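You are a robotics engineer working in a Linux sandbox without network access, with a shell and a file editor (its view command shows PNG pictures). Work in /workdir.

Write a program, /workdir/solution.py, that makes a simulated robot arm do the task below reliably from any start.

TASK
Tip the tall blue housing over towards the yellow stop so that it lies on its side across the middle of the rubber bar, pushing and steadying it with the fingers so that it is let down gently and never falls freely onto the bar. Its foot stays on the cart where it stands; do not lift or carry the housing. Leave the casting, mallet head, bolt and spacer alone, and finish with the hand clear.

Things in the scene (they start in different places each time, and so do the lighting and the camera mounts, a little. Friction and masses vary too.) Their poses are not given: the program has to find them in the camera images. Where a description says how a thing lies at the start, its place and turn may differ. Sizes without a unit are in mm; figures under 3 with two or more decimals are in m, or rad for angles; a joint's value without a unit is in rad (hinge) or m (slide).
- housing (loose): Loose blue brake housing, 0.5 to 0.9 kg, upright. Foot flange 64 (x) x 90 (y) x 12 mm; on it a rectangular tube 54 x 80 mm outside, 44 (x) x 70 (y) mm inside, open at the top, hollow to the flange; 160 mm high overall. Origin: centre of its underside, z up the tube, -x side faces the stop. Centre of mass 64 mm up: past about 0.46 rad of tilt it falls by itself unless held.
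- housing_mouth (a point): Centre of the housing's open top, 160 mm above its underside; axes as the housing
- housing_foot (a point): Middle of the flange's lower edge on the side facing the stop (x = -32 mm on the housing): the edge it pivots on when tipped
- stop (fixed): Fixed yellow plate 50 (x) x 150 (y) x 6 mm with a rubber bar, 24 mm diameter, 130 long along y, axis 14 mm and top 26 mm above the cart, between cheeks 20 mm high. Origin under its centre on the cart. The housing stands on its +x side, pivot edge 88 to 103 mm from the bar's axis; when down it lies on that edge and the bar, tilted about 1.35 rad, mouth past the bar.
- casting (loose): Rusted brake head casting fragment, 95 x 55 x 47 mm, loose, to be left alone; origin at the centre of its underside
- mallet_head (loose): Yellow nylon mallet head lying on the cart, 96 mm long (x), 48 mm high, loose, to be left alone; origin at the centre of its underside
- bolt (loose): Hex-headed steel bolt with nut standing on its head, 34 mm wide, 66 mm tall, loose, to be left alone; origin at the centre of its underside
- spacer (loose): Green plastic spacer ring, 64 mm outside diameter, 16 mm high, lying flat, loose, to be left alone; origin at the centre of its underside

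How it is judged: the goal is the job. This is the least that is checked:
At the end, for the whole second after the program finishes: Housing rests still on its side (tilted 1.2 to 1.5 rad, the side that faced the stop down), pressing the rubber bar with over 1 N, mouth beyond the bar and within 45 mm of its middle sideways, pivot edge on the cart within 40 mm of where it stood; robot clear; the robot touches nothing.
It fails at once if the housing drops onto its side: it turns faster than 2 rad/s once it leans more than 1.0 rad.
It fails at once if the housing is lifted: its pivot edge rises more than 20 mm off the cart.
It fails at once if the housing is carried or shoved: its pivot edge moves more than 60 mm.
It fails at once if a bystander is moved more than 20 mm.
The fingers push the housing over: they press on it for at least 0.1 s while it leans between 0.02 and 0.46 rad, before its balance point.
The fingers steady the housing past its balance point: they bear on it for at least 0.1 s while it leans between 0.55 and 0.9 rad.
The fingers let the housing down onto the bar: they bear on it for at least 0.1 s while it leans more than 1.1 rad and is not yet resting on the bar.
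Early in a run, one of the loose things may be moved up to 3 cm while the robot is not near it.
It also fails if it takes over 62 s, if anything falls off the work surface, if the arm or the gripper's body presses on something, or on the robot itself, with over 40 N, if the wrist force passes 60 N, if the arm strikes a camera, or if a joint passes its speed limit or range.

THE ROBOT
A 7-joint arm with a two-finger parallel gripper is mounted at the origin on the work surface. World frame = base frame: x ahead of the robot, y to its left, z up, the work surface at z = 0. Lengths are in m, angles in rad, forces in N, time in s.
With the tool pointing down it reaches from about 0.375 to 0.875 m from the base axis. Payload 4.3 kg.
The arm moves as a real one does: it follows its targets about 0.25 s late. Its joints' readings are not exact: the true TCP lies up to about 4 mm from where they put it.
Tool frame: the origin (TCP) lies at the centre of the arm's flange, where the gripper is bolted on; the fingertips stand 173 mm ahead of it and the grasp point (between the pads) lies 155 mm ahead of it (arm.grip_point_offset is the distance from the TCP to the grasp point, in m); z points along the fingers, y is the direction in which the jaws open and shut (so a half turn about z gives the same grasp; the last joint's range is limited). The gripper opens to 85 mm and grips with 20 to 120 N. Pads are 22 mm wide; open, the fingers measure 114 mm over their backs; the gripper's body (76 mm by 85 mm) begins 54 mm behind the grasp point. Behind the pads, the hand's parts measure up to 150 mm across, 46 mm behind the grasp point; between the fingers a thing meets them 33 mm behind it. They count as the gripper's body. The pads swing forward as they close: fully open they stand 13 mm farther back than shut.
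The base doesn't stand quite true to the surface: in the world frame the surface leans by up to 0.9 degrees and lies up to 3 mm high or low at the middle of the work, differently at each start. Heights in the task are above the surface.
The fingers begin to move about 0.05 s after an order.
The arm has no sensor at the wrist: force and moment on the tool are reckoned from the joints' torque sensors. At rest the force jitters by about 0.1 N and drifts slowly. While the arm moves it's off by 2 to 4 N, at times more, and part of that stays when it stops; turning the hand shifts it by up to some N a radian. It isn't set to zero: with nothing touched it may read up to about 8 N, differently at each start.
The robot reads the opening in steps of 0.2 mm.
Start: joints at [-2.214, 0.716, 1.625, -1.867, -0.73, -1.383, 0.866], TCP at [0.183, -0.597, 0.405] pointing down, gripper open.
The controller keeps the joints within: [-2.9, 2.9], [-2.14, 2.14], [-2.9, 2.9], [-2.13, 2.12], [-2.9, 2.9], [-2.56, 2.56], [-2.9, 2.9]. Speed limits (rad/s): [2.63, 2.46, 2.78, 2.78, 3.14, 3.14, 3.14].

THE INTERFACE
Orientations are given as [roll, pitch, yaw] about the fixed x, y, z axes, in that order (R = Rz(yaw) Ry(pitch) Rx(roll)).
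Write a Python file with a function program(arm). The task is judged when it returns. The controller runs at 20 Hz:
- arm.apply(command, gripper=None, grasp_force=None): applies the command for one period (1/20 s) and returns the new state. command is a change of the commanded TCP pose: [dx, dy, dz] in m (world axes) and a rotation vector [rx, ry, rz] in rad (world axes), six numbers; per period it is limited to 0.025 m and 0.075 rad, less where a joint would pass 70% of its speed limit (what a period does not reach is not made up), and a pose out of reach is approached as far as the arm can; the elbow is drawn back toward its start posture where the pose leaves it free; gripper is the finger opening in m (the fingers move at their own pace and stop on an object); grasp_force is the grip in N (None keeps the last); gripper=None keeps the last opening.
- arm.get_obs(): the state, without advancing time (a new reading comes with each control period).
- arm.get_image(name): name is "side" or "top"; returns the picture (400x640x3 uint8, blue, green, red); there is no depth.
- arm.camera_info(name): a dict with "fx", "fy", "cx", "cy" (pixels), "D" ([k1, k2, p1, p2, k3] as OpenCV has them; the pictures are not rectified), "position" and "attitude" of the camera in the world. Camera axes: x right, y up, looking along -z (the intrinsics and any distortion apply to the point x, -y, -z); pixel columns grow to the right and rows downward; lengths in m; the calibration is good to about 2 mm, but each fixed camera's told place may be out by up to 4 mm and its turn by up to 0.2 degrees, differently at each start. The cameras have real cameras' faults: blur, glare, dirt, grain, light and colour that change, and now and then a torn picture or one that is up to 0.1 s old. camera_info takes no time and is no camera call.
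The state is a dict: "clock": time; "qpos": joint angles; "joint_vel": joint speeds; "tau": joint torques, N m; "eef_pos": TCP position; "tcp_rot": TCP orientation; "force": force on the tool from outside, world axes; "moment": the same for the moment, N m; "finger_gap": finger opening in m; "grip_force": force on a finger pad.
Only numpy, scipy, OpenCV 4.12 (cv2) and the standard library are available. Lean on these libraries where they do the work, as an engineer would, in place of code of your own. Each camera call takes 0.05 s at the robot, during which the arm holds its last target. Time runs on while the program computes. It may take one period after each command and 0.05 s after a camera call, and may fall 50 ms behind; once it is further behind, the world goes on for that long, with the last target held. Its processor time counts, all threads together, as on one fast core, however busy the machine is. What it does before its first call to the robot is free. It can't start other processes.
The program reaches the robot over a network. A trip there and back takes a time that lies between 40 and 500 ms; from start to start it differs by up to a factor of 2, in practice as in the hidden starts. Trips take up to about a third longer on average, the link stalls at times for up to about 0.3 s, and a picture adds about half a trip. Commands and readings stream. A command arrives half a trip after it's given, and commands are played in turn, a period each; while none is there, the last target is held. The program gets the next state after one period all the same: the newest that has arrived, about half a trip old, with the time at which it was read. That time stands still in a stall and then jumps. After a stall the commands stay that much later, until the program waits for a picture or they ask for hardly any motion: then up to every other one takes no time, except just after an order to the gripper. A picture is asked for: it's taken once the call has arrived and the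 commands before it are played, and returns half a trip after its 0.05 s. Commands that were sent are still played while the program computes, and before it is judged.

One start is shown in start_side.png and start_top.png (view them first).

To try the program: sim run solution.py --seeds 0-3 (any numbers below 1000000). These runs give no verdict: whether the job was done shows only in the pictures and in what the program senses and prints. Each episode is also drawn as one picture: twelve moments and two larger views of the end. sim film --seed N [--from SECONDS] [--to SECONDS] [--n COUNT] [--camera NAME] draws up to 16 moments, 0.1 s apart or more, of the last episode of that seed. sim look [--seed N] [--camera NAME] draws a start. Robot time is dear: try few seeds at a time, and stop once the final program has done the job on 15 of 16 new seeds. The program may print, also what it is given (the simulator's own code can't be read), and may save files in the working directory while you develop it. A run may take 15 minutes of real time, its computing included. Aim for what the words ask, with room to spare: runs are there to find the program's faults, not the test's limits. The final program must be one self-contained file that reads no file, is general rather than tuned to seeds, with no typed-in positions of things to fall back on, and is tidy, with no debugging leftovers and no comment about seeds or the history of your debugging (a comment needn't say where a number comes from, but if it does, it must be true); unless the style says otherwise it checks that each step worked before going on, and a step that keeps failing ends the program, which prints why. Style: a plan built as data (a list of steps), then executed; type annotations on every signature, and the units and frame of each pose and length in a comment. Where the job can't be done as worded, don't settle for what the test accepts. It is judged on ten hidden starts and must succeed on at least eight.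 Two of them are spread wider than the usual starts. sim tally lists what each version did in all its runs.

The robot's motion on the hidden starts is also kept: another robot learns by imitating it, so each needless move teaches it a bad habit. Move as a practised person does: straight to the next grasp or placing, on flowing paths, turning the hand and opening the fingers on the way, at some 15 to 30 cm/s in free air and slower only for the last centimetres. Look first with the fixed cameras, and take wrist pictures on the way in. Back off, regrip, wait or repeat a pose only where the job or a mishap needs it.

View /workdir/start_side.png

View /workdir/start_top.png

```bash
cd /workdir; ls -la; sim --help; sim run --help; nproc; python3 -V
```

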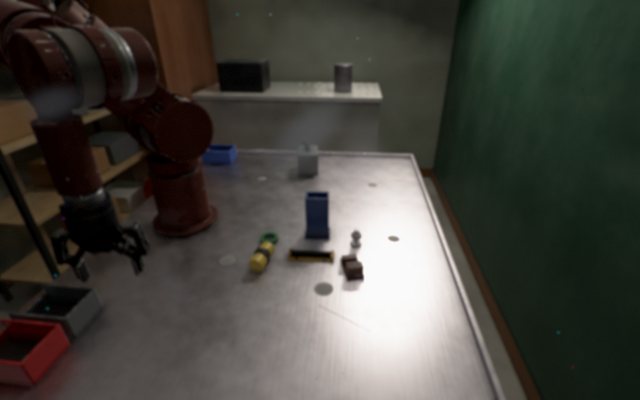

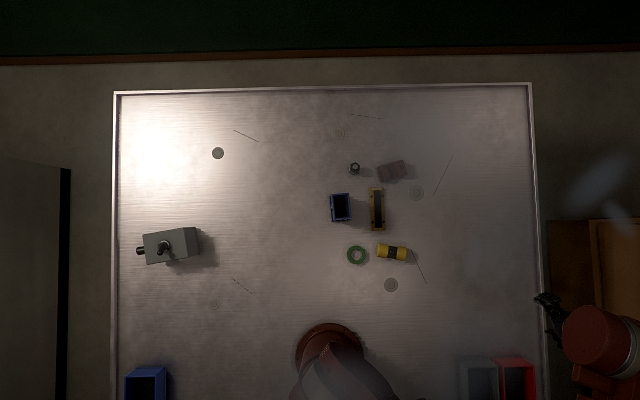

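```text
total 580
drwxr-xr-x  3 agent agent   4096 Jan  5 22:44 .
drwxr-xr-x 23 root  root    4096 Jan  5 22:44 ..
drwxr-xr-x  2 agent agent   4096 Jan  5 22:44 pics
-rw-r--r--  1 agent agent 279465 Jan  1  1970 start_side.png
-rw-r--r--  1 agent agent 296696 Jan  1  1970 start_top.png
usage: sim [-h] {run,look,film,tally} ...

positional arguments:
  {run,look,film,tally}

options:
  -h, --help            show this help message and exit
usage: sim run [-h] [--seeds SEEDS] [--film] program

positional arguments:
  program

options:
  -h, --help     show this help message and exit
  --seeds SEEDS
  --film
4
Python 3.13.15
```

```bash
cd /workdir; mkdir -p data; cat > grab.py <<'E'
import numpy as np, cv2, pickle, time
def program(arm):
    o=arm.get_obs()
    d={'obs':o,'info':{n:arm.camera_info(n) for n in('side','top')},'img':{n:[arm.get_image(n) for _ in range(3)] for n in('side','top')}}
    k=int(abs(d['info']['top']['position'][0])*1e7)%100000
    print(k,o,d['info'],arm.grip_point_offset,arm.get_obs()['clock'],[a for a in dir(arm) if a[0]!='_'])
    pickle.dump(d,open(f'data/g_{time.time():.3f}_{k}.pkl','wb'))
E
sim run grab.py --seeds 0-7; ls data pics; sim tally
```

```text
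seed 0: ran (2.02 s)
  peaks (forces smoothed over 0.04 s; joint_speed as a share of its limit): {'wrist_N': 0.03, 'joint_speed': 0.0}
  printed:
    7867 {'clock': 0.0, 'qpos': array([-2.21441707,  0.71620183,  1.62434766, -1.86707862, -0.72986056,
           -1.38334438,  0.86593147]), 'joint_vel': array([-0.00123355, -0.00064229, -0.0008053 ,  0.00017111,  0.00079062,
            0.00170056,  0.00018263]), 'tau': array([-1.19476909e+00, -1.14827709e+02,  2.03377378e+01,  3.02602203e+01,
           -2.30420010e+00, -3.10897582e-01,  6.17729252e-02]), 'eef_pos': array([ 0.18327598, -0.59742504,  0.40432142]), 'tcp_rot': array([-3.14133658e+00,  7.18657651e-04, -1.27301606e+00]), 'force': array([ 1.58303699,  0.96628695, -1.48608117]), 'moment': array([ 0.1615654, -0.1990079,  0.0426783]), 'grip_force': 0.0, 'finger_gap': 0.085462} {'side': {'fx': 334.8571428571429, 'fy': 334.8571428571429, 'cx': 323.7857142857143, 'cy': 199.5, 'D': array([-0.0212,  0.    ,  0.    ,  0.    ,  0.    ]), 'position': array([ 0.64536959, -1.02798584,  0.63570718]), 'attitude': array([ 1.1001241 , -0.01060464,  0.10818959])}, 'top': {'fx': 359.50000000000006, 'fy': 359.11111111111114, 'cx': 327.5388888888889, 'cy': 200.0, 'D': array([-5.457e-02,  6.415e-02,  2.800e-04, -1.000e-05, -2.073e-02]), 'position': array([ 0.45078679, -0.02639119,  1.25486932]), 'attitude': array([ 0.07640179,  0.00603768, -1.57672832])}} 0.1547 0.7083 ['PlanningError', 'apply', 'camera_info', 'get_image', 'get_obs', 'grip_point_offset']
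seed 1: ran (2.07 s)
  peaks (forces smoothed over 0.04 s; joint_speed as a share of its limit): {'wrist_N': 0.04, 'joint_speed': 0.0}
  printed:
    12774 {'clock': 0.0, 'qpos': array([-2.21441031,  0.71622884,  1.62431499, -1.86709581, -0.7298557 ,
           -1.38329254,  0.86589139]), 'joint_vel': array([-1.05623539e-03, -6.83064023e-05,  1.13092770e-03,  1.03714619e-03,
            5.77266422e-04,  1.14036908e-03,  4.32966121e-04]), 'tau': array([ 2.14775311e+00, -1.15859916e+02,  2.72538637e+01,  2.86350136e+01,
           -1.18028497e+00, -5.64805306e-02, -2.37401694e-02]), 'eef_pos': array([ 0.18327624, -0.59742512,  0.40429762]), 'tcp_rot': array([-3.14129312e+00,  7.31859793e-04, -1.27298351e+00]), 'force': array([-0.4297364 , -2.40157029, -0.42314828]), 'moment': array([-0.02343089,  0.00645143, -0.03857967]), 'grip_force': 0.0, 'finger_gap': 0.085462} {'side': {'fx': 334.8571428571429, 'fy': 334.8571428571429, 'cx': 323.7857142857143, 'cy': 199.5, 'D': array([-0.0212,  0.    ,  0.    ,  0.    ,  0.    ]), 'position': array([ 0.65285916, -1.00756674,  0.65496172]), 'attitude': array([1.07867598, 0.03677152, 0.09262325])}, 'top': {'fx': 359.50000000000006, 'fy': 359.11111111111114, 'cx': 327.5388888888889, 'cy': 200.0, 'D': array([-5.457e-02,  6.415e-02,  2.800e-04, -1.000e-05, -2.073e-02]), 'position': array([ 0.4512775 , -0.00504737,  1.27589193]), 'attitude': array([ 7.39256654e-02,  3.51383143e-05, -1.59100526e+00])}} 0.1547 0.75 ['PlanningError', 'apply', 'camera_info', 'get_image', 'get_obs', 'grip_point_offset']
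seed 2: ran (2.01 s)
  peaks (forces smoothed over 0.04 s; joint_speed as a share of its limit): {'wrist_N': 0.01, 'joint_speed': 0.0}
  printed:
    17335 {'clock': 0.0, 'qpos': array([-2.21436633,  0.71622037,  1.62433344, -1.86708113, -0.7298767 ,
           -1.38327455,  0.86590487]), 'joint_vel': array([ 7.24798923e-04,  4.72017362e-04,  9.02128341e-04, -5.26447346e-04,
            6.72714377e-04, -1.02061191e-05,  4.62716967e-05]), 'tau': array([-3.11044848e-01, -8.72789777e+01,  2.10120053e+01,  2.45941528e+01,
           -1.93747666e+00, -4.89947407e-02, -2.75428661e-02]), 'eef_pos': array([ 0.18331211, -0.59742526,  0.40431127]), 'tcp_rot': array([-3.14128537e+00,  6.81233343e-04, -1.27294480e+00]), 'force': array([-0.13692254,  0.30198838, -1.66928372]), 'moment': array([ 0.01510502, -0.12762557, -0.02645507]), 'grip_force': 0.0, 'finger_gap': 0.085462} {'side': {'fx': 334.8571428571429, 'fy': 334.8571428571429, 'cx': 323.7857142857143, 'cy': 199.5, 'D': array([-0.0212,  0.    ,  0.    ,  0.    ,  0.    ]), 'position': array([ 0.6386685 , -1.01239557,  0.66640589]), 'attitude': array([ 1.06135446, -0.0152123 ,  0.10017842])}, 'top': {'fx': 359.50000000000006, 'fy': 359.11111111111114, 'cx': 327.5388888888889, 'cy': 200.0, 'D': array([-5.457e-02,  6.415e-02,  2.800e-04, -1.000e-05, -2.073e-02]), 'position': array([ 0.44173353, -0.00148125,  1.27731292]), 'attitude': array([ 0.0834265 , -0.01604876, -1.55593231])}} 0.1547 0.6833 ['PlanningError', 'apply', 'camera_info', 'get_image', 'get_obs', 'grip_point_offset']
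seed 3: ran (2.06 s)
  peaks (forces smoothed over 0.04 s; joint_speed as a share of its limit): {'wrist_N': 0.03, 'joint_speed': 0.0}
  printed:
    93474 {'clock': 0.0, 'qpos': array([-2.21437299,  0.71621398,  1.62431609, -1.86708214, -0.72982767,
           -1.38329857,  0.86591115]), 'joint_vel': array([ 2.50259672e-04,  5.91517802e-04, -4.91970385e-04, -7.07522708e-04,
            1.19635347e-04, -8.54324074e-04,  2.37766127e-05]), 'tau': array([-2.40698387e+00, -1.12702013e+02,  1.93540250e+01,  2.91903953e+01,
           -1.80671156e+00, -1.81368599e-01,  6.16898622e-02]), 'eef_pos': array([ 0.18330048, -0.59741649,  0.4043055 ]), 'tcp_rot': array([-3.14128482e+00,  7.39518410e-04, -1.27297930e+00]), 'force': array([0.90617181, 0.97665524, 1.99936595]), 'moment': array([-0.02166141, -0.06833949,  0.03825374]), 'grip_force': 0.0, 'finger_gap': 0.085462} {'side': {'fx': 334.8571428571429, 'fy': 334.8571428571429, 'cx': 323.7857142857143, 'cy': 199.5, 'D': array([-0.0212,  0.    ,  0.    ,  0.    ,  0.    ]), 'position': array([ 0.61529129, -1.00346133,  0.63598673]), 'attitude': array([ 1.09066453, -0.02344322,  0.10463956])}, 'top': {'fx': 359.50000000000006, 'fy': 359.11111111111114, 'cx': 327.5388888888889, 'cy': 200.0, 'D': array([-5.457e-02,  6.415e-02,  2.800e-04, -1.000e-05, -2.073e-02]), 'position': array([ 0.43934749, -0.01062366,  1.27575455]), 'attitude': array([ 0.06677967,  0.01395398, -1.54728322])}} 0.1547 0.7333 ['PlanningError', 'apply', 'camera_info', 'get_image', 'get_obs', 'grip_point_offset']
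seed 4: ran (1.98 s)
  peaks (forces smoothed over 0.04 s; joint_speed as a share of its limit): {'wrist_N': 0.03, 'joint_speed': 0.0}
  printed:
    73710 {'clock': 0.0, 'qpos': array([-2.2144017 ,  0.71622928,  1.62432288, -1.86706347, -0.72985182,
           -1.38330382,  0.86586761]), 'joint_vel': array([-4.09257074e-04, -6.38514306e-04, -6.00831119e-04,  1.79397061e-04,
            5.36069129e-04, -4.45625923e-04, -5.75318549e-05]), 'tau': array([   3.07509289, -115.45841327,   22.59547687,   23.98296317,
             -0.85843145,    0.95356973,    0.1609207 ]), 'eef_pos': array([ 0.18328358, -0.59743176,  0.40430878]), 'tcp_rot': array([-3.14128009e+00,  7.19458206e-04, -1.27296707e+00]), 'force': array([-3.36699107, -1.17337016, -0.50587315]), 'moment': array([-0.18984827,  0.4850188 ,  0.17494388]), 'grip_force': 0.0, 'finger_gap': 0.085462} {'side': {'fx': 334.8571428571429, 'fy': 334.8571428571429, 'cx': 323.7857142857143, 'cy': 199.5, 'D': array([-0.0212,  0.    ,  0.    ,  0.    ,  0.    ]), 'position': array([ 0.66638218, -1.03277749,  0.67475039]), 'attitude': array([1.07993969, 0.0068122 , 0.14659841])}, 'top': {'fx': 359.50000000000006, 'fy': 359.11111111111114, 'cx': 327.5388888888889, 'cy': 200.0, 'D': array([-5.457e-02,  6.415e-02,  2.800e-04, -1.000e-05, -2.073e-02]), 'position': array([ 0.44737107, -0.01551758,  1.2829968 ]), 'attitude': array([ 0.08127988,  0.01207357, -1.55755488])}} 0.1547 0.6583 ['PlanningError', 'apply', 'camera_info', 'get_image', 'get_obs', 'grip_point_offset']
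seed 5: ran (2.01 s)
  peaks (forces smoothed over 0.04 s; joint_speed as a share of its limit): {'wrist_N': 0.04, 'joint_speed': 0.0}
  printed:
    46956 {'clock': 0.0, 'qpos': array([-2.21438748,  0.71619769,  1.6243222 , -1.8671148 , -0.72984647,
           -1.38332866,  0.86586148]), 'joint_vel': array([-5.23792602e-04, -1.42327510e-03,  5.85585450e-04, -3.75161885e-07,
            8.40488694e-04, -1.56827386e-03, -7.24355447e-04]), 'tau': array([ 5.45521674e-01, -1.13521323e+02,  2.11011442e+01,  2.40366079e+01,
           -1.16671478e+00,  1.82069854e-01,  2.62869307e-02]), 'eef_pos': array([ 0.18328675, -0.59740858,  0.40430473]), 'tcp_rot': array([-3.14134637e+00,  7.50970584e-04, -1.27291462e+00]), 'force': array([-0.64260667, -0.82228065, -0.47308738]), 'moment': array([-0.32953057,  0.2570381 ,  0.00469043]), 'grip_force': 0.0, 'finger_gap': 0.085462} {'side': {'fx': 334.8571428571429, 'fy': 334.8571428571429, 'cx': 323.7857142857143, 'cy': 199.5, 'D': array([-0.0212,  0.    ,  0.    ,  0.    ,  0.    ]), 'position': array([ 0.62902377, -1.01963607,  0.64618397]), 'attitude': array([1.10507562, 0.0217364 , 0.08827442])}, 'top': {'fx': 359.50000000000006, 'fy': 359.11111111111114, 'cx': 327.5388888888889, 'cy': 200.0, 'D': array([-5.457e-02,  6.415e-02,  2.800e-04, -1.000e-05, -2.073e-02]), 'position': array([ 0.44469567, -0.00991683,  1.26551163]), 'attitude': array([ 0.07107228, -0.0046864 , -1.58564641])}} 0.1547 0.6917 ['PlanningError', 'apply', 'camera_info', 'get_image', 'get_obs', 'grip_point_offset']
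seed 6: ran (2.13 s)
  peaks (forces smoothed over 0.04 s; joint_speed as a share of its limit): {'wrist_N': 0.03, 'joint_speed': 0.0}
  printed:
    59599 {'clock': 0.0, 'qpos': array([-2.21443015,  0.71620279,  1.624317  , -1.86708971, -0.72988424,
           -1.38327973,  0.86589604]), 'joint_vel': array([ 0.00011224, -0.00072575, -0.00048209,  0.00028416,  0.00025317,
           -0.00058074,  0.00022957]), 'tau': array([   0.96359355, -115.41394105,   26.67647572,   29.86259852,
             -2.41311144,    0.22103678,   -0.34294251]), 'eef_pos': array([ 0.18326643, -0.59743603,  0.40431146]), 'tcp_rot': array([-3.14131886e+00,  6.82277831e-04, -1.27300518e+00]), 'force': array([0.35291572, 1.94486195, 0.04483944]), 'moment': array([ 0.29288114, -0.04371191, -0.34560065]), 'grip_force': 0.0, 'finger_gap': 0.085462} {'side': {'fx': 334.8571428571429, 'fy': 334.8571428571429, 'cx': 323.7857142857143, 'cy': 199.5, 'D': array([-0.0212,  0.    ,  0.    ,  0.    ,  0.    ]), 'position': array([ 0.65316091, -1.02566143,  0.65173194]), 'attitude': array([ 1.10238954, -0.01646561,  0.13505735])}, 'top': {'fx': 359.50000000000006, 'fy': 359.11111111111114, 'cx': 327.5388888888889, 'cy': 200.0, 'D': array([-5.457e-02,  6.415e-02,  2.800e-04, -1.000e-05, -2.073e-02]), 'position': array([ 0.48595994, -0.02340818,  1.27017701]), 'attitude': array([ 4.89317552e-02,  1.23942666e-03, -1.55884802e+00])}} 0.1547 0.8 ['PlanningError', 'apply', 'camera_info', 'get_image', 'get_obs', 'grip_point_offset']
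seed 7: ran (1.99 s)
  peaks (forces smoothed over 0.04 s; joint_speed as a share of its limit): {'wrist_N': 0.03, 'joint_speed': 0.0}
  printed:
    38833 {'clock': 0.0, 'qpos': array([-2.21440342,  0.71621759,  1.62431901, -1.86712249, -0.72985002,
           -1.38332087,  0.86589538]), 'joint_vel': array([-8.05330828e-05,  1.78510827e-04,  1.16341994e-03, -3.05389116e-04,
            4.68665461e-04, -1.26731959e-04, -5.67994017e-04]), 'tau': array([-8.17552297e-01, -1.13301722e+02,  2.03474302e+01,  2.36498514e+01,
           -1.44953386e+00, -3.18879089e-01, -3.37951615e-02]), 'eef_pos': array([ 0.18327649, -0.59741118,  0.40429455]), 'tcp_rot': array([-3.14133161e+00,  7.61117546e-04, -1.27296115e+00]), 'force': array([ 0.53868356, -1.24236558, -0.10940164]), 'moment': array([-0.14181223, -0.05337171, -0.04600608]), 'grip_force': 0.0, 'finger_gap': 0.085462} {'side': {'fx': 334.8571428571429, 'fy': 334.8571428571429, 'cx': 323.7857142857143, 'cy': 199.5, 'D': array([-0.0212,  0.    ,  0.    ,  0.    ,  0.    ]), 'position': array([ 0.62264768, -1.03600538,  0.6503717 ]), 'attitude': array([1.08640945, 0.01807403, 0.09224598])}, 'top': {'fx': 359.50000000000006, 'fy': 359.11111111111114, 'cx': 327.5388888888889, 'cy': 200.0, 'D': array([-5.457e-02,  6.415e-02,  2.800e-04, -1.000e-05, -2.073e-02]), 'position': array([ 0.42388336, -0.02979887,  1.25894334]), 'attitude': array([ 0.09504094,  0.02609416, -1.54173503])}} 0.1547 0.675 ['PlanningError', 'apply', 'camera_info', 'get_image', 'get_obs', 'grip_point_offset']
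8 run
data:
g_1799214940.375_93474.pkl
g_1799214940.607_12774.pkl
g_1799214940.938_17335.pkl
g_1799214941.074_7867.pkl
g_1799214946.633_73710.pkl
g_1799214947.091_46956.pkl
g_1799214947.323_59599.pkl
g_1799214947.839_38833.pkl

pics:
version 1, grab.py: 8 runs, on seeds 0-7; peak wrist force 0 N, highest fall 0 mm
The program as it stands hasn't run.
```

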